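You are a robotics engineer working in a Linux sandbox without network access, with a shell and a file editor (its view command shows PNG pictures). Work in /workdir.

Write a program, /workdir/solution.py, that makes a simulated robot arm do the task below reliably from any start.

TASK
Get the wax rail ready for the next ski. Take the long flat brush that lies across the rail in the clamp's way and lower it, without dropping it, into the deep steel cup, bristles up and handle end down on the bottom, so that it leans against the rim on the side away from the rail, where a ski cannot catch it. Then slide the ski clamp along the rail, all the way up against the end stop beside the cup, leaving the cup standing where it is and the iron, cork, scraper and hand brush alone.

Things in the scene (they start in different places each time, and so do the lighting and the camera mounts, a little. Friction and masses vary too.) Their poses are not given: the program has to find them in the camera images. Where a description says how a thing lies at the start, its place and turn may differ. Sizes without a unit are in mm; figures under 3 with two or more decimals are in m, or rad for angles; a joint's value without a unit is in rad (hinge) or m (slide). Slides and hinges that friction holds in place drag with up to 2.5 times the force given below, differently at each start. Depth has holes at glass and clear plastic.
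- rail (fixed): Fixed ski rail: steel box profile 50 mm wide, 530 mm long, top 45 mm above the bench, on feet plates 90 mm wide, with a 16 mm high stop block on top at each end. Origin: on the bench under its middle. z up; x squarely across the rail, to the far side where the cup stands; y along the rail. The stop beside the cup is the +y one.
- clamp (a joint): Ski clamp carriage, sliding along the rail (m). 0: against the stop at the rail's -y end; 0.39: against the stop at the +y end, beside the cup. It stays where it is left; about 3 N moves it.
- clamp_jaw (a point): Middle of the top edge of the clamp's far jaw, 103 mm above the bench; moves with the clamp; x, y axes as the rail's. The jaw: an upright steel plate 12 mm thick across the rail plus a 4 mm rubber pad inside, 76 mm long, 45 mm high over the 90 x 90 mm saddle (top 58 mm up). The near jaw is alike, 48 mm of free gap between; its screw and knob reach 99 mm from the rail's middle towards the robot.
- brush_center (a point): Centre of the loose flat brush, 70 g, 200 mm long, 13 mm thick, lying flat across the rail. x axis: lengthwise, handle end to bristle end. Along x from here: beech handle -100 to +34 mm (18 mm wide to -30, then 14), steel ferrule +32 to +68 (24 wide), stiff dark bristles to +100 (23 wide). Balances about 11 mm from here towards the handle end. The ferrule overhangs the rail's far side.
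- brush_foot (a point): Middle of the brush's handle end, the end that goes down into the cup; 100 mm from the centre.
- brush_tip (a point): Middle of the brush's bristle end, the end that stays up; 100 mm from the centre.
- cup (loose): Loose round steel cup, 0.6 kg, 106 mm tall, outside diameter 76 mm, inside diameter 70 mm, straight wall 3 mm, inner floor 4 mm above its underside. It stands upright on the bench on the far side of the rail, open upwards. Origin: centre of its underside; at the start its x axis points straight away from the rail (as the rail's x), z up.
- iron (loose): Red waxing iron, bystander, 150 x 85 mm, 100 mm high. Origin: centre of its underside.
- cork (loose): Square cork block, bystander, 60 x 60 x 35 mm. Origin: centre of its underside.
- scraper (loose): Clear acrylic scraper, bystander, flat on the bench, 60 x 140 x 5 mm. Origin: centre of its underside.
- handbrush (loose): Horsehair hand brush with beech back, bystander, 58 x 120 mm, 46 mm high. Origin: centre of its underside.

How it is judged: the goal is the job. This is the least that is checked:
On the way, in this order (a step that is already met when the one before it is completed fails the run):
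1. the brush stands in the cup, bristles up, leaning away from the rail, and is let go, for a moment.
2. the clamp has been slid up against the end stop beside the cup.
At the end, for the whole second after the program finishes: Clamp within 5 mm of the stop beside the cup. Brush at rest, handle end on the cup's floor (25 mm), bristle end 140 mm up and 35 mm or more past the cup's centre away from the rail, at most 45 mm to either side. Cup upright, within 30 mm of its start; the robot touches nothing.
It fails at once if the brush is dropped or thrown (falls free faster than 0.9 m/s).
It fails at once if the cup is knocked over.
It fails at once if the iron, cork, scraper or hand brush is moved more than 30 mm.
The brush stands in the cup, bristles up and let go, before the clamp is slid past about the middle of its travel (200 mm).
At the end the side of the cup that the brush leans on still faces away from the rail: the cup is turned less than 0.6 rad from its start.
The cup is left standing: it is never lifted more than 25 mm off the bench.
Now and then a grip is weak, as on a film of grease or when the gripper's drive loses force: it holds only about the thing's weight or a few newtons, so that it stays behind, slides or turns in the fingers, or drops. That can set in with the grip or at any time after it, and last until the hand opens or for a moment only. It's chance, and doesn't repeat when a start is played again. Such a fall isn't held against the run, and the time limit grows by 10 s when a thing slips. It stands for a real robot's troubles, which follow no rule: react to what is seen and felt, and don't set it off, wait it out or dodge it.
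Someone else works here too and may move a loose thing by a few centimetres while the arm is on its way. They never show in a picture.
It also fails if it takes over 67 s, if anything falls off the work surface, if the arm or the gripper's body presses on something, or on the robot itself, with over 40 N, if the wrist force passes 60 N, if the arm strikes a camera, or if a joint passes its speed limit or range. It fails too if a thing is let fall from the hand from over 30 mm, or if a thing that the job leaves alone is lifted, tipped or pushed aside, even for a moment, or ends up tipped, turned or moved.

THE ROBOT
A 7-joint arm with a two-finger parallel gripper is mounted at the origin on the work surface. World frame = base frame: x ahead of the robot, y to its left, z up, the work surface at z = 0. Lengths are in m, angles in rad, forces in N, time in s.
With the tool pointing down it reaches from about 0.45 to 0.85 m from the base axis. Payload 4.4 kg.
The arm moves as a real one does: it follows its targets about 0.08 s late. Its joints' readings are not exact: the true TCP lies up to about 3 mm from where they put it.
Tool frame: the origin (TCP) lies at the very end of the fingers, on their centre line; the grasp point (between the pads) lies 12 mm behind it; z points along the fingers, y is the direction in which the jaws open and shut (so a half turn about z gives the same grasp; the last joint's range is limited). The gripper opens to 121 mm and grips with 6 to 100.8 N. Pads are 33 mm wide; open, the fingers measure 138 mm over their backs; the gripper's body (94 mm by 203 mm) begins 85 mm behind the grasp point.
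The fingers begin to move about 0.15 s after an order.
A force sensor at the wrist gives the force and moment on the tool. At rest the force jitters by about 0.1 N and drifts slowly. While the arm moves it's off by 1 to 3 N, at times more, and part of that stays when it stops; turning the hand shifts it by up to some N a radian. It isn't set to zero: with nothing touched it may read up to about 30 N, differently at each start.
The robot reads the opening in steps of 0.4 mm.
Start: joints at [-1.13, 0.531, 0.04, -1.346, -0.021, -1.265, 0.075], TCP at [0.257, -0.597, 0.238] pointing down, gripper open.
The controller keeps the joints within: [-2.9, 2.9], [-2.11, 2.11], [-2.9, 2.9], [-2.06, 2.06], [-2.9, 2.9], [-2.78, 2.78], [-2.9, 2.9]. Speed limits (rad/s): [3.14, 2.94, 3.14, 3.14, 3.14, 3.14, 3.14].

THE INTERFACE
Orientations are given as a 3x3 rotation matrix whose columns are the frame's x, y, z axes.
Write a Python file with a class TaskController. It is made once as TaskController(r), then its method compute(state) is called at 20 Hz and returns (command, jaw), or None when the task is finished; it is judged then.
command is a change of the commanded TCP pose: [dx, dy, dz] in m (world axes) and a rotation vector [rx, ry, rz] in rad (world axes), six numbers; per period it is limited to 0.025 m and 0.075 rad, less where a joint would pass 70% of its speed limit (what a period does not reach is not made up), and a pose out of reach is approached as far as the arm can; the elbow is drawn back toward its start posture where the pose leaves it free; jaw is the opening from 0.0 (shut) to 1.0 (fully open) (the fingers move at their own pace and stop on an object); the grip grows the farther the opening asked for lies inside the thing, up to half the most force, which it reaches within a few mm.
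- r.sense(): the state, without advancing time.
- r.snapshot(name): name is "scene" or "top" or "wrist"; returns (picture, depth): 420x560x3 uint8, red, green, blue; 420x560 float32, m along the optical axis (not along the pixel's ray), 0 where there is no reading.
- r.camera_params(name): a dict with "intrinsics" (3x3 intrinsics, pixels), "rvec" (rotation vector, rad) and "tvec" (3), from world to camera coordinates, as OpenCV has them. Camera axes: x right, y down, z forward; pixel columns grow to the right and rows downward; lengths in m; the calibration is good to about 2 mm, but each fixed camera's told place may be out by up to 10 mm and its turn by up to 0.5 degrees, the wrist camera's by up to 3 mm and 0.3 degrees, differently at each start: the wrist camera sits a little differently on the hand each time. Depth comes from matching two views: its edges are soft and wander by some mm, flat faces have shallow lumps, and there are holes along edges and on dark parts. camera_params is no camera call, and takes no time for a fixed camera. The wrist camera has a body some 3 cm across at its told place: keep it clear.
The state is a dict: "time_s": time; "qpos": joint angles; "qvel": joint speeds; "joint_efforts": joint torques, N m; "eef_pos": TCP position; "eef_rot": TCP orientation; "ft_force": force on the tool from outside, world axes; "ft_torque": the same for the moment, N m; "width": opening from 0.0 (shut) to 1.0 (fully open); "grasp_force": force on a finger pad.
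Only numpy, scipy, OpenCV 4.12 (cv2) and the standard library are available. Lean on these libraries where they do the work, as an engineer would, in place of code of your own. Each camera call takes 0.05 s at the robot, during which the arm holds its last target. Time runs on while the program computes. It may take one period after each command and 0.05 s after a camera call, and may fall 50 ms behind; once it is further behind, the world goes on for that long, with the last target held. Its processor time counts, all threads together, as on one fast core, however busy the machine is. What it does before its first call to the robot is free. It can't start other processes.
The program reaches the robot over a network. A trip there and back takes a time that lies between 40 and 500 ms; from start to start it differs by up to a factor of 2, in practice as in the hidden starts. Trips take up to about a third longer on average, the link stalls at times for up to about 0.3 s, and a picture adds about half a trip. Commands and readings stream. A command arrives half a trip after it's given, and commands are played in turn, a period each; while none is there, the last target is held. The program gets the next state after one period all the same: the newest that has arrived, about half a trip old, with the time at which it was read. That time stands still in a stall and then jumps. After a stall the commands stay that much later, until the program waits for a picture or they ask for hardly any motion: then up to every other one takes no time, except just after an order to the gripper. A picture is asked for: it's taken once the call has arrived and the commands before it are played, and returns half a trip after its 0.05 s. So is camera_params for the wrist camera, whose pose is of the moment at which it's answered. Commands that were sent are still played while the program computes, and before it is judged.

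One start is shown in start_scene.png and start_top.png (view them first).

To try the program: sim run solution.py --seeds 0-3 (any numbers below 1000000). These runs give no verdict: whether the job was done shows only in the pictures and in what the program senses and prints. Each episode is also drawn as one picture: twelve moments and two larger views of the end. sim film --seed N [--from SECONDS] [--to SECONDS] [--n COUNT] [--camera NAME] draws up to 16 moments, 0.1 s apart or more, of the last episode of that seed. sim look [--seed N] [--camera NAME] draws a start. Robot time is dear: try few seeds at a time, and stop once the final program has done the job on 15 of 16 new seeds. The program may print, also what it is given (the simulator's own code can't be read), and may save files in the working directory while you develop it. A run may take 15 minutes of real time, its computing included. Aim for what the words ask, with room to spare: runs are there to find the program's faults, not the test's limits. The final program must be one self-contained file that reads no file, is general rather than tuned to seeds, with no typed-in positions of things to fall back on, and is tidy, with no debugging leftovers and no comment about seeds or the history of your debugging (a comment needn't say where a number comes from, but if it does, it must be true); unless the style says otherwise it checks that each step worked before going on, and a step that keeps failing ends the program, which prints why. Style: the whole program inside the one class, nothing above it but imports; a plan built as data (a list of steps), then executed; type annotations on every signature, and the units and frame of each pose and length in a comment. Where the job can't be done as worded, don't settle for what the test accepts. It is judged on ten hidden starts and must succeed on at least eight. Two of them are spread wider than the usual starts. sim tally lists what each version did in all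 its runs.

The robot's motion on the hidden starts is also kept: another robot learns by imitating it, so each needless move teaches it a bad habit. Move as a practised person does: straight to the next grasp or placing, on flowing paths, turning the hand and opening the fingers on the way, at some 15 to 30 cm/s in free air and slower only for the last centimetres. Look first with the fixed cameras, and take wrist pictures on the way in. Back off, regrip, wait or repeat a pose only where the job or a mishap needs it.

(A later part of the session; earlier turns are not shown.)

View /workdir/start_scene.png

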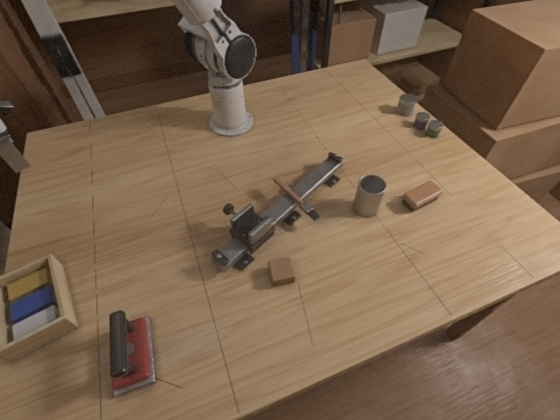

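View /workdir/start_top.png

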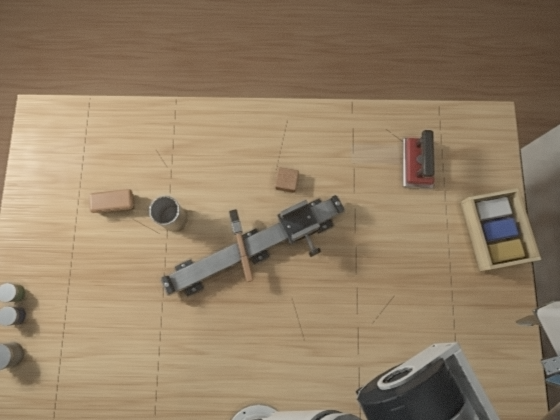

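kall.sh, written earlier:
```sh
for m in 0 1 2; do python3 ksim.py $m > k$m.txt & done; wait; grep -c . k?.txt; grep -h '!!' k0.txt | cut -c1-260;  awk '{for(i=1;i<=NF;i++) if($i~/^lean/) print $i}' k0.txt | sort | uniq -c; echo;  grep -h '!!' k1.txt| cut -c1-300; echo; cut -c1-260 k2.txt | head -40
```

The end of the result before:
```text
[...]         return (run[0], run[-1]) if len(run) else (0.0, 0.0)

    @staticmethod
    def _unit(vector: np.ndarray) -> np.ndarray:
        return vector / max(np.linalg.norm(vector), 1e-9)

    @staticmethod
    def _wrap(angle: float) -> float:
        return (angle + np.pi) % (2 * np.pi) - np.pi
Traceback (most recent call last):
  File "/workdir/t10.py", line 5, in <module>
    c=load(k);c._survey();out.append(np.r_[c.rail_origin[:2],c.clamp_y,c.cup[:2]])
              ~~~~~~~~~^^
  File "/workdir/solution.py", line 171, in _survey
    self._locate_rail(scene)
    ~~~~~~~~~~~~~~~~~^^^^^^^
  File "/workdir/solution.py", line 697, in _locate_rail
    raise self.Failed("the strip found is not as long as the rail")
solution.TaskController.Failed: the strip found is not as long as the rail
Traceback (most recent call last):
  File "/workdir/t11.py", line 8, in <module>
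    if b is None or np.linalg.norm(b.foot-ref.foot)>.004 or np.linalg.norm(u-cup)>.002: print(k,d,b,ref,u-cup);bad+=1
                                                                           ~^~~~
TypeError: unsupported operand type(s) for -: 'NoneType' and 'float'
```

```bash
cd /workdir && cat solution.py
```

```bash
cd /workdir && ls; cat t10.py t11.py rp.py t9.py t5.py kall.sh; sim tally | tail -40
```

```text
from itertools import product
from typing import Any, Callable, Generator, NamedTuple, Optional, Sequence

import cv2
import numpy as np
from scipy.interpolate import BSpline
from scipy.optimize import least_squares
from scipy.spatial import cKDTree
from scipy.spatial.transform import Rotation


class TaskController:
    """Stands the flat brush in the steel cup, then slides the ski clamp against its end stop.

    The plan is a list of steps. Each yields the robot's commands and checks its own result;
    one that fails sends the program back to an earlier step, a limited number of times.

    Units: m, rad, s, N. Positions and directions are in the world frame unless marked:
    rail frame: origin on the bench under the rail's middle, x towards the cup's side, y along it;
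    tool frame: origin at the TCP, z along the fingers, y across the jaws, x to the wrist camera.
    """

    Commands = Generator[np.ndarray, None, None]
    Motion = Generator[np.ndarray, None, bool]  # returns True if the motion was not cut short

    class Failed(Exception):
        """A step did not work; `resume` overrides the plan's step to go back to."""

        def __init__(self, reason: str, resume: Optional[str] = None) -> None:
            super().__init__(reason)
            self.resume = resume

    class Step(NamedTuple):
        name: str
        action: Callable[[], Optional[Generator]]
        resume: str  # the step to go back to when this one fails
        tries: int  # failures of this step that end the program

    class Pose(NamedTuple):
        pos: np.ndarray  # TCP, m, world
        rot: np.ndarray  # columns: the tool's axes in the world

    class Brush(NamedTuple):
        foot: np.ndarray  # middle of the handle end, m; world, or tool frame while held
        axis: np.ndarray  # unit vector from foot to bristle tip, same frame

    class View(NamedTuple):
        points: np.ndarray  # what stands above the bench, N x 3, m, world
        smooth: np.ndarray  # per point: not on a depth edge
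        warmth: np.ndarray  # per point: red minus blue, as a share of the bench's
        eye: np.ndarray  # the camera's place, m, world

    PERIOD = 0.05  # s
    UP = np.array([0.0, 0.0, 1.0])

    # Things; lengths in m. A box is (centre, half size).
    RAIL_TOP, RAIL_HALF_WIDTH = 0.045, 0.025
    RAIL_LENGTH = 0.53
    RAIL_BOXES = np.array([  # rail frame: profile, the two stops, the three feet plates
        [[0, 0, 0.0225], [0.025, 0.265, 0.0225]],
        [[0, 0.2525, 0.054], [0.025, 0.0125, 0.011]],
        [[0, -0.2525, 0.054], [0.025, 0.0125, 0.011]],
        [[0, 0.2, 0.004], [0.048, 0.028, 0.004]],
        [[0, 0, 0.004], [0.048, 0.028, 0.004]],
        [[0, -0.2, 0.004], [0.048, 0.028, 0.004]]])
    CLAMP_BOXES = np.array([  # rail frame, y from the clamp's middle: body, screw and knob
        [[0, 0, 0.0665], [0.045, 0.045, 0.0365]],
        [[-0.072, 0, 0.08], [0.027, 0.018, 0.018]]])
    CLAMP_END = 0.195  # rail y of the clamp's middle at the stop beside the cup
    JAW_X = 0.032  # rail x of the far jaw's middle
    JAW_HALF_LENGTH = 0.038
    CUP_HEIGHT, CUP_OUTER, CUP_INNER, CUP_FLOOR = 0.106, 0.038, 0.035, 0.004
    BRUSH_LENGTH, BRUSH_HALF_THICKNESS = 0.2, 0.0065
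    BRISTLE_LENGTH, BRISTLE_STEP = 0.033, 0.001  # the bristles' face lies a step below the ferrule's
    BRUSH_HALF_WIDTH, HEAD_LENGTH = 0.012, 0.068  # of ferrule and bristles
    BEECH_WARMTH = 0.58  # beech looks warmer than this, steel and bristles less so (see View)
    FERRULE = 0.152  # from the brush's foot to where it is gripped

    # Hand and arm; lengths in m.
    MAX_OPENING = 0.121
    GRASP_POINT = np.array([0.0, 0.0, -0.012])  # tool frame, between the pads
    PAD_HALF_WIDTH = 0.0165
    FINGER_THICKNESS = 0.012
    ARM_END_BOXES = np.array([  # tool frame: the gripper's body, the wrist
        [[0, 0, -0.167], [0.047, 0.1015, 0.07]],
        [[0, 0, -0.35], [0.1, 0.1, 0.1]]])
    SHOULDER = np.array([0.0, 0.0, 0.287])  # world
    WRIST_DEPTH = 0.376  # wrist centre behind the TCP
    WRIST_REACH = (0.57, 0.87)  # from the shoulder, with the elbow inside its range
    MAX_TWIST = 2.65  # rad, hand's yaw from the arm's bearing, within the last joint's range

    # Motion.
    FREE_SPEED = 0.28  # m/s
    CREEP_SPEED = 0.014  # m/s, when feeling for a contact
    ACCELERATION = 0.6  # m/s^2
    TURN_RADIUS = 0.27  # m of path that one rad of turning counts as
    PICK_TILT = 0.63  # rad, preferred lean of the hand towards the bristles at the pick
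    LOOK_DISTANCE = 0.13  # m, back from the grasp along the fingers
    CLEAR_HEIGHT = 0.135  # m above the bench: clear of the cup, the clamp and the iron
    HANGING_HEIGHT = 0.28  # m, TCP above the bench: a brush that swings down still clears the cup
    LEANS = (0.4, 0.31, 0.23)  # rad from upright at which the brush may be let go, best first
    RIM_OFFSET = 0.024  # m from the cup's axis to the brush's at the rim, on letting go
    WORST_PLACING = 5.0  # highest cost of a placing pose that is still tried
    PUSH_TILT = 0.2  # rad, hand leaning outwards, which spares the elbow near the base
    PUSH_HEIGHT = 0.078  # m, TCP above the bench: over the stops, below the jaw's top

    def __init__(self, r: Any) -> None:
        self.robot = r
        self.rng = np.random.default_rng(0)
        self.state: dict = {}
        self.target = self.Pose(np.zeros(3), np.eye(3))  # the commanded pose
        self.opening = self.MAX_OPENING  # m, commanded
        self.rays: dict = {}  # per camera: pixel rays at unit depth, camera frame
        self.mounts: dict = {}  # per camera: (rotation, place); the wrist's in the tool frame
        self.views: list = []  # fixed-camera views not yet searched for the brush
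        self.aligned = False  # the fixed cameras have been matched to the wrist camera
        self.rail_origin, self.rail_axes = np.zeros(3), np.eye(3)  # rail frame in the world
        self.clamp_y = 0.0  # m, rail frame, the clamp's middle
        self.cup = np.zeros(3)  # m, world, centre of the underside
        self.clutter = np.zeros((0, 3))  # m, world, points on the things to leave alone
        self.neighbours = np.zeros((0, 3))  # m, world, those near the brush as the wrist camera has them
        self.brush: Optional[TaskController.Brush] = None  # world, while it lies free
        self.hold: Optional[TaskController.Brush] = None  # tool frame, while it is held
        self.lean, self.roll = 0.0, 0.0  # rad, for placing: see _placing_pose
        self.slipped = False  # the brush has turned in the fingers since it was gripped
        self.plan = [
            self.Step("survey", self._survey, "survey", 3),
            self.Step("find brush", self._find_brush, "find brush", 4),
            self.Step("approach brush", self._approach_brush, "find brush", 4),
            self.Step("grip brush", self._grip_brush, "approach brush", 5),
            self.Step("carry brush", self._carry_brush, "approach brush", 4),
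            self.Step("aim", self._aim, "carry brush", 6),
            self.Step("lower brush", self._lower_brush, "carry brush", 4),
            self.Step("let go", self._let_go, "let go", 2),
            self.Step("go behind clamp", self._go_behind_clamp, "go behind clamp", 3),
            self.Step("check brush", self._check_brush, "find brush", 4),
            self.Step("push clamp", self._push_clamp, "go behind clamp", 3),
        ]
        self.commands = self._execute()

    def compute(self, state: dict) -> Optional[tuple[np.ndarray, float]]:
        self.state = state
        command = next(self.commands, None)
        return None if command is None else (command, self.opening / self.MAX_OPENING)

    def _execute(self) -> Commands:
        self.target = self._pose()
        names = [step.name for step in self.plan]
        failures = dict.fromkeys(names, 0)
        index = 0
        while index < len(self.plan):
            step = self.plan[index]
            try:
                yield from step.action() or ()
                index += 1
            except self.Failed as failure:
                failures[step.name] += 1
                print(f"{self.state['time_s']:.1f} s, {step.name}: {failure}")
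                if failures[step.name] >= step.tries:
                    print(f"Giving up: '{step.name}' failed {step.tries} times.")
                    return
                index = names.index(failure.resume or step.resume)
        print(f"{self.state['time_s']:.1f} s, done: brush in the cup, clamp at the stop.")

    # ------------------------------------------------------------------ steps

    def _survey(self) -> None:
        """Find rail, clamp, cup and bystanders with the fixed cameras."""
        self._load_camera("wrist")
        scene, top = self._look("scene"), self._look("top")
        self._locate_rail(scene)
        self.cup, from_top = self._locate_cup(scene), self._locate_cup(top)
        if self.cup is None:
            raise self.Failed("the cup is not in sight")
        agree = from_top is not None and np.linalg.norm(from_top - self.cup) < 0.04
        mismatch = from_top - self.cup if agree else np.zeros(3)  # both cameras meet halfway
        self._shift_camera("top", -mismatch)
        self._shift_scene(mismatch / 2)
        self.views = [scene._replace(points=scene.points + mismatch / 2),
                      top._replace(points=top.points - mismatch / 2)]
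        points = np.vstack([view.points[self._loose(view, with_clutter=True)] for view in self.views])
        local = self._in_rail(points)
        across_rail = (np.abs(local[:, 0]) < 0.135) & (np.abs(local[:, 1]) < 0.2)
        points = points[~(across_rail & (local[:, 2] > 0.04)) & (local[:, 2] > 0.012)]
        self.clutter = points[self._crowded(points)]

    def _find_brush(self) -> Commands:
        """Find the brush wherever it lies; after a mishap, with the hand raised out of the way."""
        if not self.views:
            self.opening, self.hold = 0.06, None
            raised = self.target.pos.copy()
            raised[2] = max(raised[2], 0.24)
            yield from self._move([self.Pose(raised, self.target.rot)])
            yield from self._settle(0.4)
            self.views = [self._look("scene"), self._look("top"), self._look("wrist")]
            self._track_cup(self.views[0])
        views, self.views = self.views, []
        self.brush = self._locate_standing_brush(views) or self._locate_brush(views)
        if self.brush is None or self.brush.axis[2] < -0.7:
            aside = self._from_rail([0.05, -0.3, 0.26])
            yield from self._move([self.Pose(aside, self._push_rotation())])
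            raise self.Failed("the brush is not in sight, or stands handle up")
        if self._brush_is_stowed(self.brush):
            raise self.Failed("the brush already stands in the cup", "go behind clamp")

    def _approach_brush(self) -> Commands:
        """Go to a hand's breadth from the grasp and measure the brush with the wrist camera."""
        grasp, opening = self._choose_grasp()
        self.opening = max(opening, 0.06)
        place = grasp.pos - self.LOOK_DISTANCE * grasp.rot[:, 2]
        if not self.aligned:  # keep the cup in the picture
            along = self.rail_axes[:, 1]
            place = place + along * np.clip((self.cup - place) @ along - 0.175, 0, 0.06)
        yield from self._move(self._route_to(self.Pose(place, grasp.rot)))
        yield from self._settle()
        wrist = self._look("wrist")
        self._track_cup(self._look("scene"))
        if not self.aligned:
            self._align_fixed_cameras(wrist)
            self._refine_rail(wrist)
            self.aligned = True
        expected, standing = self.brush, self.brush.axis[2] > 0.7
        self.brush = self._locate_standing_brush([wrist]) if standing else self._locate_brush([wrist], expected)
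        if self.brush is None or self.brush.axis[2] < -0.7:
            raise self.Failed("the wrist camera does not see the brush")
        if self.brush.axis @ expected.axis < 0.7:
            raise self.Failed("the brush lies otherwise than it seemed", "approach brush")
        points = wrist.points[self._loose(wrist, with_clutter=True) & (wrist.points[:, 2] > 0.015)]
        points = points[self._distance_to(self.brush, points) > self.BRUSH_HALF_WIDTH + 0.006]
        self.neighbours = points[self._crowded(points)][::4]

    def _grip_brush(self) -> Commands:
        """Come down along the fingers and close them on the ferrule."""
        grasp, self.opening = self._choose_grasp()
        lead_in = [self.Pose(grasp.pos - back * grasp.rot[:, 2], grasp.rot) for back in (0.07, 0.03)]
        slow = (0.015, 0.06) if grasp.pos[2] > 0.03 else (0.025, 0.03)  # the bench is near
        reached = yield from self._move(lead_in + [grasp], speed=0.2, slow=slow,
                                        abort=self._force_guard(12.0))
        if not reached:
            yield from self._yield_to_contact()
            raise self.Failed("the fingers met something on the way down")
        self.opening = 0.0
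        yield from self._wait_for(self._fingers_are_shut, 1.5)
        yield from self._wait_for(self._grip_is_firm, 0.3)
        pose = self._pose()
        self.hold = self._centred(self.Brush((self.brush.foot - pose.pos) @ pose.rot,
                                             self.brush.axis @ pose.rot))
        self.slipped = False
        trouble = self._grip_trouble()
        if trouble:
            self.opening, self.hold = 0.05, None
            yield from self._wait_for(self._fingers_are_open, 1.0)
            raise self.Failed(trouble)

    def _carry_brush(self) -> Commands:
        """Lift the brush and turn it bristles up on the way, until its foot is over the cup."""
        start = self.target
        self.lean, self.roll = self._choose_placing()
        goal = self._placing_pose(self._entry_foot(self.CLEAR_HEIGHT), self._entry_lean(self.lean), self.roll)
        halfway = self._raised(self._blend(start, goal, 0.5), self.CLEAR_HEIGHT + 0.01)
        halfway.pos[2] = max(halfway.pos[2], self.HANGING_HEIGHT)
        firm_at = self.state["time_s"]

        def grip_is_failing() -> bool:
            nonlocal firm_at
            if self._grip_is_firm():
                firm_at = self.state["time_s"]
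            can_put_back = self.brush is not None and np.linalg.norm(self._pose().pos - start.pos) < 0.07
            return self._hand_is_empty() or (can_put_back and self.state["time_s"] - firm_at > 0.17)

        route = [self._raised(start, self.CLEAR_HEIGHT + 0.01), halfway, goal]
        if (yield from self._move(route, abort=grip_is_failing)):
            self.brush = None
            return
        self._require_brush_in_hand()
        yield from self._settle(0.3)
        if not (yield from self._move([start], speed=0.12, slow=(0.03, 0.05), abort=self._force_guard(7.0))):
            self.brush = None
            yield from self._yield_to_contact()
            raise self.Failed("the brush cannot be put back; going on", "carry brush")
< truncated lines 281-801 >
...if np.median(warmth[keep]) > self.BEECH_WARMTH + 0.25:  # the handle is on top
            return self.Brush(self.cup + tip, -axis)
        return self.Brush(self.cup + tip - (self.BRUSH_LENGTH - 0.005) * axis, axis)

    def _locate_brush(self, views: Sequence[View], near: Optional[Brush] = None) -> Optional[Brush]:
        """The brush (world) as the longest thin run of loose points; `near` is a rough estimate."""
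        masks = [self._loose(view) for view in views]
        points = np.vstack([view.points[mask] for view, mask in zip(views, masks)])
        warmth = np.concatenate([view.warmth[mask] for view, mask in zip(views, masks)])
        keep = points[:, 2] < 0.215
        if near is not None:
            keep &= self._distance_to(near, points) < 0.07
        keep[keep] = self._crowded(points[keep])
        points, warmth = points[keep], warmth[keep]
        line = self._fit_line(points, 0.015)
        if line is None:
            return None
        centre, axis, on = line
        along, warmth = (points[on] - centre) @ axis, warmth[on]
        if abs(axis[2]) > 0.7:  # standing: only the upper end is in sight
            sign = np.sign(axis[2])
            end = np.percentile(sign * along, 99.5)
        else:
            hint = 0.0 if near is None else axis @ near.axis
            score, end, sign = max(self._match_brush(sign * along, warmth, sign * hint) + (sign,)
                                   for sign in (1, -1))
            if score < (20 if near is None else 10):
                return None
        axis = sign * axis
        tip = centre + end * axis
        if abs(axis[2]) < 0.08:  # lying flat
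            tip[2], axis = centre[2], self._unit(axis * [1, 1, 0])
        tip = tip - self.BRUSH_HALF_THICKNESS * self._unit(self.UP - axis[2] * axis)
        return self.Brush(tip - self.BRUSH_LENGTH * axis, axis)

    def _match_brush(self, along: np.ndarray, warmth: np.ndarray, bonus: float) -> tuple:
        """(score, tip's place in m) for a brush that points towards greater `along`.

        Slides the pattern of warm beech and grey ferrule and bristles over the points.
        """
        low, high = np.percentile(along, [0.5, 99.5])
        bins = np.round(along / 0.005)
        places = np.unique(bins)
        grey = np.clip([(self.BEECH_WARMTH - np.median(warmth[bins == place])) / 0.3 for place in places], -1, 1)
        tips = np.append([high, low + self.BRUSH_LENGTH], np.arange(low + 0.03, high + self.BRUSH_LENGTH, 0.003))
        behind = tips[:, None] - 0.005 * places
        on_brush = (behind > -0.004) & (behind < self.BRUSH_LENGTH + 0.004)
        scores = np.where(on_brush, np.where(behind < self.HEAD_LENGTH, grey, -grey), -0.5).sum(axis=1)
        scores[:2] += [4.0, 2.5]  # an end that is in sight marks the place better than the colours do
        return float(scores.max() + 2 * bonus), float(tips[scores.argmax()])

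    def _locate_held_brush(self) -> Optional[Brush]:
        """The brush (tool frame) from the strip of it that the wrist camera sees between the fingers."""
        view = self._look("wrist", steepest=8.0)
        hand = self._pose()
        local = (view.points - hand.pos) @ hand.rot
        grasp = self.GRASP_POINT
        off_cup = ((np.linalg.norm((view.points - self.cup)[:, :2], axis=1) > self.CUP_OUTER + 0.01)
                   | (view.points[:, 2] > self.CUP_HEIGHT + 0.005))
        strip = local[(np.abs(local[:, 1]) < 0.005) & (local[:, 2] > -0.085) & view.smooth & off_cup
                      & (np.linalg.norm(local - grasp, axis=1) < 0.11)
                      & (self._gap(self._in_rail(view.points), self._rail_boxes()) > 0.006)] * [1, 0, 1]
        sight = self._unit((self.mounts["wrist"][1] - grasp) * [1, 0, 1])
        line = self._fit_line(strip, 0.002, through=grasp)
        if line is None:  # no long face in sight: the brush points at the camera
            end = strip[np.linalg.norm(np.cross(strip - grasp, sight), axis=1) < 0.016]
            if len(end) < 15:
                return None
            tip = end[end @ sight > np.percentile(end @ sight, 90) - 0.004].mean(axis=0)
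            axis = self._unit(self._unit(tip - grasp) + sight)
            return self.Brush(tip - self.BRUSH_LENGTH * axis, axis)
        centre, axis, _ = line
        axis = axis * np.sign(axis @ (sight + [0.3, 0.0, 0.0]))
        inwards = np.cross(axis, [0.0, 1.0, 0.0])
        inwards *= np.sign(inwards @ (centre - self.mounts["wrist"][1]))
        along, depth = ((strip - centre) @ np.column_stack([axis, inwards])).T
        tip = self._longest_run(along[np.abs(depth - 0.005) < 0.012], 0.012)[1]
        face = (np.abs(depth) < 0.0025) & (along < tip - 0.004)
        depth = depth - self.BRISTLE_STEP * (along > tip - self.BRISTLE_LENGTH)
        if face.sum() < 15:
            return None
        slope, offset = np.polyfit(along[face] - tip, depth[face], 1)
        tip = centre + tip * axis + (offset + self.BRUSH_HALF_THICKNESS) * inwards
        axis = self._unit(axis + slope * inwards)
        return self.Brush(tip - self.BRUSH_LENGTH * axis, axis)

    def _fit_line(self, points: np.ndarray, radius: float,
                  through: Optional[np.ndarray] = None) -> Optional[tuple]:
        """(centre, direction, members) of the line with the longest stretch of points within `radius`."""
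        if len(points) < 15:
            return None
        sample = points[self.rng.permutation(len(points))[:500]]
        first, second = sample[self.rng.integers(len(sample), size=(2, 200))]
        length = np.linalg.norm(second - first, axis=1)
        axes = (second - first) / np.maximum(length, 1e-6)[:, None]
        usable = length > 0.015
        if through is not None:
            usable &= np.linalg.norm(np.cross(through - first, axes), axis=1) < 0.028
        if not usable.any():
            return None
        first, axes = first[usable], axes[usable]
        offsets = sample[None] - first[:, None]
        along = np.einsum("lpk,lk->lp", offsets, axes)
        near = (np.sum(offsets ** 2, axis=2) - along ** 2 < (0.7 * radius) ** 2) & (np.abs(along) < 0.2)
        covered = np.zeros((len(first), 81), bool)  # 5 mm bins along each line
        covered[np.nonzero(near)[0], np.round(along[near] / 0.005).astype(int) + 40] = True
        best = np.argmax(covered.sum(axis=1) + 10 * near.mean(axis=1))
        centre, axis = first[best], axes[best]
        for _ in range(4):
            along = (points - centre) @ axis
            on = np.linalg.norm(points - centre - np.outer(along, axis), axis=1) < radius
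            low, high = self._longest_run(along[on], 0.075)
            on &= (along >= low) & (along <= high)
            if on.sum() < 15 or high - low < 0.025:
                return None
            axis, centre = cv2.fitLine(points[on].astype("f4"), cv2.DIST_L2, 0, 0.01, 0.01
                                       ).reshape(2, 3).astype(float)
        return centre, axis, on

    # ------------------------------------------------------------------ motion

    def _move(self, route: Sequence[Pose], speed: float = FREE_SPEED, depart: float = 0.0,
              arrive: float = 0.0, slow: tuple = (0.0, FREE_SPEED), shut_after: float = np.inf,
              abort: Optional[Callable[[], bool]] = None) -> Motion:
        """Follow a smooth curve that rounds the poses of `route` and ends on the last.

        speed, depart, arrive: m/s on the way and at the two ends; slow: (length in m, speed in m/s)
        of the last stretch; shut_after: m of path after which the fingers are shut.
        """
        control = np.array([self._encode(pose) for pose in [self.target, *route]])
        degree = min(2, len(route))
        knots = np.pad(np.linspace(0, 1, len(control) - degree + 1), degree, "edge")
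        path = BSpline(knots, control, degree)(np.linspace(0, 1, 240))
        change = np.diff(path, axis=0)
        steps = np.maximum(np.linalg.norm(change[:, :3], axis=1),
                           self.TURN_RADIUS * np.linalg.norm(change[:, 3:], axis=1)) + 1e-9
        distance = np.append(0.0, np.cumsum(steps))
        bend = np.linalg.norm(np.diff(change[:, :3] / steps[:, None], axis=0), axis=1) / steps[1:]  # 1/m
        limit = np.sqrt(2 * self.ACCELERATION / np.pad(bend + 1e-6, 1, "edge")).clip(0.05, speed)
        limit[distance > distance[-1] - slow[0]] = min(slow[1], speed)
        limit[0], limit[-1] = depart, arrive
        reachable = limit ** 2 + 2 * self.ACCELERATION * np.abs(distance[:, None] - distance)
        pace = np.sqrt(reachable.min(axis=1))
        times = np.append(0.0, np.cumsum(2 * steps / (pace[1:] + pace[:-1])))
        for time in np.linspace(0, times[-1], max(round(times[-1] / self.PERIOD), 1) + 1)[1:]:
            if abort is not None and abort():
                return False
            if np.interp(time, times, distance) > shut_after:
                self.opening = 0.0
            yield self._command(self._decode(np.array([np.interp(time, times, x) for x in path.T])))
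        return True

    def _creep(self, direction: np.ndarray, distance: float, force: float) -> Motion:
        """Go slowly along `direction`, at most `distance`, until the reading against it passes `force`."""
        stride = self.CREEP_SPEED * self.PERIOD
        for _ in range(round(distance / stride)):
            if self.state["ft_force"] @ -direction > force:
                return True
            yield self._command(self.Pose(self.target.pos + stride * direction, self.target.rot))
        yield from self._settle(0.2)
        return bool(self.state["ft_force"] @ -direction > force)

    def _yield_to_contact(self) -> Commands:
        """Take the load off after a contact."""
        yield from self._move([self._pose()])

    def _settle(self, least: float = 0.0) -> Commands:
        """Wait, for `least` s or more, until the arm has all but caught up with the commands.

        What the controller has dropped at a joint's limit is made up, once.
        """
        goal = self.target
        for _ in range(round(least / self.PERIOD)):
            yield np.zeros(6)
        for last_try in (False, True):
            yield from self._wait_for(self._has_arrived, 0.8)
            if self._has_arrived():
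                return
            yield from self._wait_for(self._is_at_rest, 1.5)
            self.target = self._pose()
            if not last_try:
                yield from self._move([goal])

    def _wait_for(self, condition: Callable[[], bool], timeout: float) -> Motion:
        start = self.state["time_s"]
        while not condition():
            if self.state["time_s"] - start > timeout:
                return False
            yield np.zeros(6)
        return True

    def _command(self, pose: Pose) -> np.ndarray:
        """The change (m, rad, world axes) that makes `pose` the commanded one."""
        turn = Rotation.from_matrix(pose.rot @ self.target.rot.T).as_rotvec()
        command = np.append(pose.pos - self.target.pos, turn)
        self.target = pose
        return command

    def _blend(self, first: Pose, second: Pose, share: float) -> Pose:
        return self._decode((1 - share) * self._encode(first) + share * self._encode(second))

    def _encode(self, pose: Pose) -> np.ndarray:
        """[x, y, z, tilt about x, tilt about y, yaw]: blending these stays in the last joint's range."""
        hinge = np.cross(-self.UP, pose.rot[:, 2])
        tilt = self._unit(hinge) * np.arctan2(np.linalg.norm(hinge), -pose.rot[2, 2])
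        heading = Rotation.from_rotvec(-tilt).apply(pose.rot[:, 0])
        bearing = np.arctan2(pose.pos[1], pose.pos[0])
        yaw = bearing + self._wrap(np.arctan2(heading[1], heading[0]) - bearing)
        return np.r_[pose.pos, tilt[:2], yaw]

    def _decode(self, code: np.ndarray) -> Pose:
        rot = Rotation.from_rotvec([code[3], code[4], 0.0]) * Rotation.from_euler("ZX", [code[5], np.pi])
        return self.Pose(code[:3], rot.as_matrix())

    # ------------------------------------------------------------------ geometry

    def _in_rail(self, points: np.ndarray) -> np.ndarray:
        return (points - self.rail_origin) @ self.rail_axes

    def _from_rail(self, points: Sequence) -> np.ndarray:
        return np.asarray(points) @ self.rail_axes.T + self.rail_origin

    def _rail_boxes(self) -> np.ndarray:
        """Rail and clamp as boxes, m, rail frame."""
        return np.vstack([self.RAIL_BOXES, self.CLAMP_BOXES + [[0, self.clamp_y, 0], [0, 0, 0]]])

    def _finger_boxes(self, opening: float) -> np.ndarray:
        """The two fingers as boxes, m, tool frame."""
        y, half = (opening + self.FINGER_THICKNESS) / 2, self.FINGER_THICKNESS / 2
        return np.array([[[0, side * y, -0.05], [self.PAD_HALF_WIDTH, half, 0.05]] for side in (-1, 1)])

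    def _finger_sweep(self, opening: float) -> np.ndarray:
        """The box that the fingers sweep as they close from `opening`; m, tool frame."""
        return np.array([[[0, 0, -0.05], [self.PAD_HALF_WIDTH, opening / 2 + self.FINGER_THICKNESS, 0.05]]])

    def _distance_to(self, brush: Brush, points: np.ndarray) -> np.ndarray:
        """Per point: the distance (m) from the brush's centre line."""
        along = np.clip((points - brush.foot) @ brush.axis, 0, self.BRUSH_LENGTH)
        return np.linalg.norm(points - brush.foot - np.outer(along, brush.axis), axis=1)

    def _centred(self, brush: Brush) -> Brush:
        """A brush (tool frame) as the closing fingers leave it: in the plane midway between them."""
        axis = self._unit(brush.axis * [1, 0, 1])
        ferrule = (brush.foot + self.FERRULE * brush.axis) * [1, 0, 1]
        return self.Brush(ferrule - self.FERRULE * axis, axis)

    @staticmethod
    def _gap(points: np.ndarray, boxes: np.ndarray) -> np.ndarray:
        """Per point: how far (m) outside the nearest box, axis by axis; negative inside."""
        x, y, z = points.T
        return np.minimum.reduce([
            np.maximum.reduce([np.abs(x - cx) - dx, np.abs(y - cy) - dy, np.abs(z - cz) - dz])
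            for (cx, cy, cz), (dx, dy, dz) in boxes])

    @staticmethod
    def _crowded(points: np.ndarray) -> np.ndarray:
        """Per point: has neighbours enough to be part of a surface rather than a speckle."""
        return np.isfinite(cKDTree(points).query(points, k=[9], distance_upper_bound=0.009)[0][:, 0])

    @staticmethod
    def _longest_run(values: np.ndarray, gap: float) -> tuple:
        """First and last of the fullest run of values that has no hole wider than `gap`."""
        values = np.sort(values)
        run = max(np.split(values, np.nonzero(np.diff(values) > gap)[0] + 1), key=len)
        return (run[0], run[-1]) if len(run) else (0.0, 0.0)

    @staticmethod
    def _unit(vector: np.ndarray) -> np.ndarray:
        return vector / max(np.linalg.norm(vector), 1e-9)

    @staticmethod
    def _wrap(angle: float) -> float:
        return (angle + np.pi) % (2 * np.pi) - np.pi
```

```text
b1.txt
data
dev.py
devtail.py
ed.py
ex.pkl
ex.py
ex2.pkl
grab.py
ik.py
inj.py
inj.sh
inj2.py
inj_lean.py
k0.txt
k1.txt
k2.txt
kall.sh
kin.py
ksim.py
lg.py
logs
off.py
pics
prof.py
ref.npy
rp.py
solution.py
start_scene.png
start_top.png
sweep.py
t1.py
t10.py
t11.py
t2.py
t3.py
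t4.py
t5.py
t6.py
t7.py
t8.py
t9.py
v.py
v2.py
v3.py
from rp import *
import os
out=[]
for k in range(len(os.listdir('logs'))):
    c=load(k);c._survey();out.append(np.r_[c.rail_origin[:2],c.clamp_y,c.cup[:2]])
if sys.argv[1]=='a':np.save('ref.npy',out)
else:print(abs(np.array(out)-np.load('ref.npy')).max(0),(np.array(out)-np.load('ref.npy')).mean(0))
from rp import *
import os
bad=0
for k in range(17,len(os.listdir('logs'))):
    c=load(k);c._survey();list(c._find_brush());b0=c.brush;w=c._look('wrist');s=c._look('scene');c._track_cup(s);cup=c.cup;ref=c._locate_brush([w],b0)
    for d in([.04,0,0],[-.04,0,0],[0,.045,0],[0,-.045,0]):
        b=c._locate_brush([w],b0._replace(foot=b0.foot+d));u=c._locate_cup(s,cup+d)
        if b is None or np.linalg.norm(b.foot-ref.foot)>.004 or np.linalg.norm(u-cup)>.002: print(k,d,b,ref,u-cup);bad+=1
print('bad',bad)
import pickle,numpy as np,cv2,sys
from solution import TaskController as T
np.set_printoptions(precision=4,suppress=True,linewidth=200)
class R:
    def __init__(s,k): s.log,s.pics,s.par=pickle.load(open(f'logs/{k:03d}.pkl','rb'));s.i=0
    def camera_params(s,n):return s.par[n]
    def snapshot(s,n):
        while s.pics[s.i][0]!=n:s.i+=1
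        s.cur=s.pics[s.i];s.i+=1;return s.cur[1],s.cur[2]
    def sense(s):return s.cur[3]
def load(k):
    c=T(R(k));c.state=c.robot.log[0][1];c.target=c._pose();c._load_camera('wrist');return c
from rp import *
import os,time
np.set_printoptions(precision=3)
def sh(c,b):return f'{(c._in_rail(b.foot+.1*b.axis)*1e3).round()}' if b else None
def gr(c):
    t=time.process_time();g,o=c._choose_grasp();t=time.process_time()-t;O=(c._obstacles()-g.pos)@g.rot
    return f'tilt{np.arccos(-g.rot[2,2]):.2f} cant{g.rot[2,1]:.2f} z{g.pos[2]:.4f} low{g.pos[2]-abs(g.rot[2,0])*.0165:.4f} o{o:.3f} body{c._gap(O,c.ARM_END_BOXES).min():.3f} fing{c._gap(O,c._finger_sweep(o)).min():.4f} n{len(c.neighbours)} {t:.3f}s'
def look(c):
    c._move=lambda *a,**k:iter(());c._settle=lambda *a:iter(());list(c._approach_brush())
for k in range(len(os.listdir('logs'))):
    c=load(k);c._survey();list(c._find_brush());a=gr(c)[:8];look(c);print(k,sh(c,c.brush),a,gr(c))
    if k in(9,10,11):
        c.views=[c._look(n) for n in('scene','top','wrist')];list(c._find_brush());look(c);print('   rec',sh(c,c.brush),gr(c))
from rp import *
import os
np.set_printoptions(precision=3)
for k in range(len(os.listdir('logs'))):
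    c=load(k);c._survey();list(c._find_brush());w=c._look('wrist');c._track_cup(c._look('scene'));c._align_fixed_cameras(w);c._refine_rail(w)
    c.robot.i=len(c.robot.pics)-3;vs=[c._look(n) for n in('scene','top')];c._track_cup(vs[0]);print(k,end=' ')
    for u in(vs,vs[:1],vs[1:]):
        try:b=c._locate_standing_brush(u)
        except c.Failed as e:print(e,end=' ');continue
        print(b and (((b.foot-c.cup)@c.rail_axes*1e3).round(),((b.foot+.2*b.axis-c.cup)@c.rail_axes*1e3).round()),end=' ')
    print()
for m in 0 1 2; do python3 ksim.py $m > k$m.txt & done; wait; grep -c . k?.txt; grep -h '!!' k0.txt | cut -c1-260;  awk '{for(i=1;i<=NF;i++) if($i~/^lean/) print $i}' k0.txt | sort | uniq -c; echo;  grep -h '!!' k1.txt| cut -c1-300; echo; cut -c1-260 k2.txt | head -40
versions 1-3: 12 runs
version 4, dev.py: 6 runs, on seeds 4-9; peak wrist force 26 N, highest fall 1 mm, largest shift of a thing to be left alone 0 mm
version 5, inj_10.py: 1 runs, on seeds 10; peak wrist force 14 N, highest fall 44 mm, largest shift of a thing to be left alone 11 mm
version 6, inj_11.py: 1 runs, on seeds 11; peak wrist force 20 N, highest fall 81 mm, largest shift of a thing to be left alone 0 mm
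version 7, inj_12.py: 1 runs, on seeds 12; peak wrist force 40 N, highest fall 77 mm, largest shift of a thing to be left alone 2 mm
version 8, inj_13.py: 1 runs, on seeds 13; peak wrist force 19 N, highest fall 0 mm, largest shift of a thing to be left alone 0 mm
version 9, inj_14.py: 1 runs, on seeds 14; peak wrist force 23 N, highest fall 0 mm, largest shift of a thing to be left alone 0 mm
version 10, inj_lean.py: 1 runs, on seeds 15; peak wrist force 48 N, highest fall 0 mm, largest shift of a thing to be left alone 2 mm
version 11, inj_lean.py: 1 runs, on seeds 15; peak wrist force 18 N, highest fall 0 mm, largest shift of a thing to be left alone 4 mm
version 12, inj_14.py: 1 runs, on seeds 14; peak wrist force 21 N, highest fall 0 mm, largest shift of a thing to be left alone 0 mm
version 13, inj_16.py: 1 runs, on seeds 16; peak wrist force 16 N, highest fall 0 mm, largest shift of a thing to be left alone 0 mm
version 14, dev.py: 12 runs, on seeds 20-31; peak wrist force 19 N, highest fall 0 mm, largest shift of a thing to be left alone 6 mm
version 15, dev.py: 1 runs, on seeds 30; peak wrist force 16 N, highest fall 0 mm, largest shift of a thing to be left alone 0 mm
The program as it stands hasn't run.
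```

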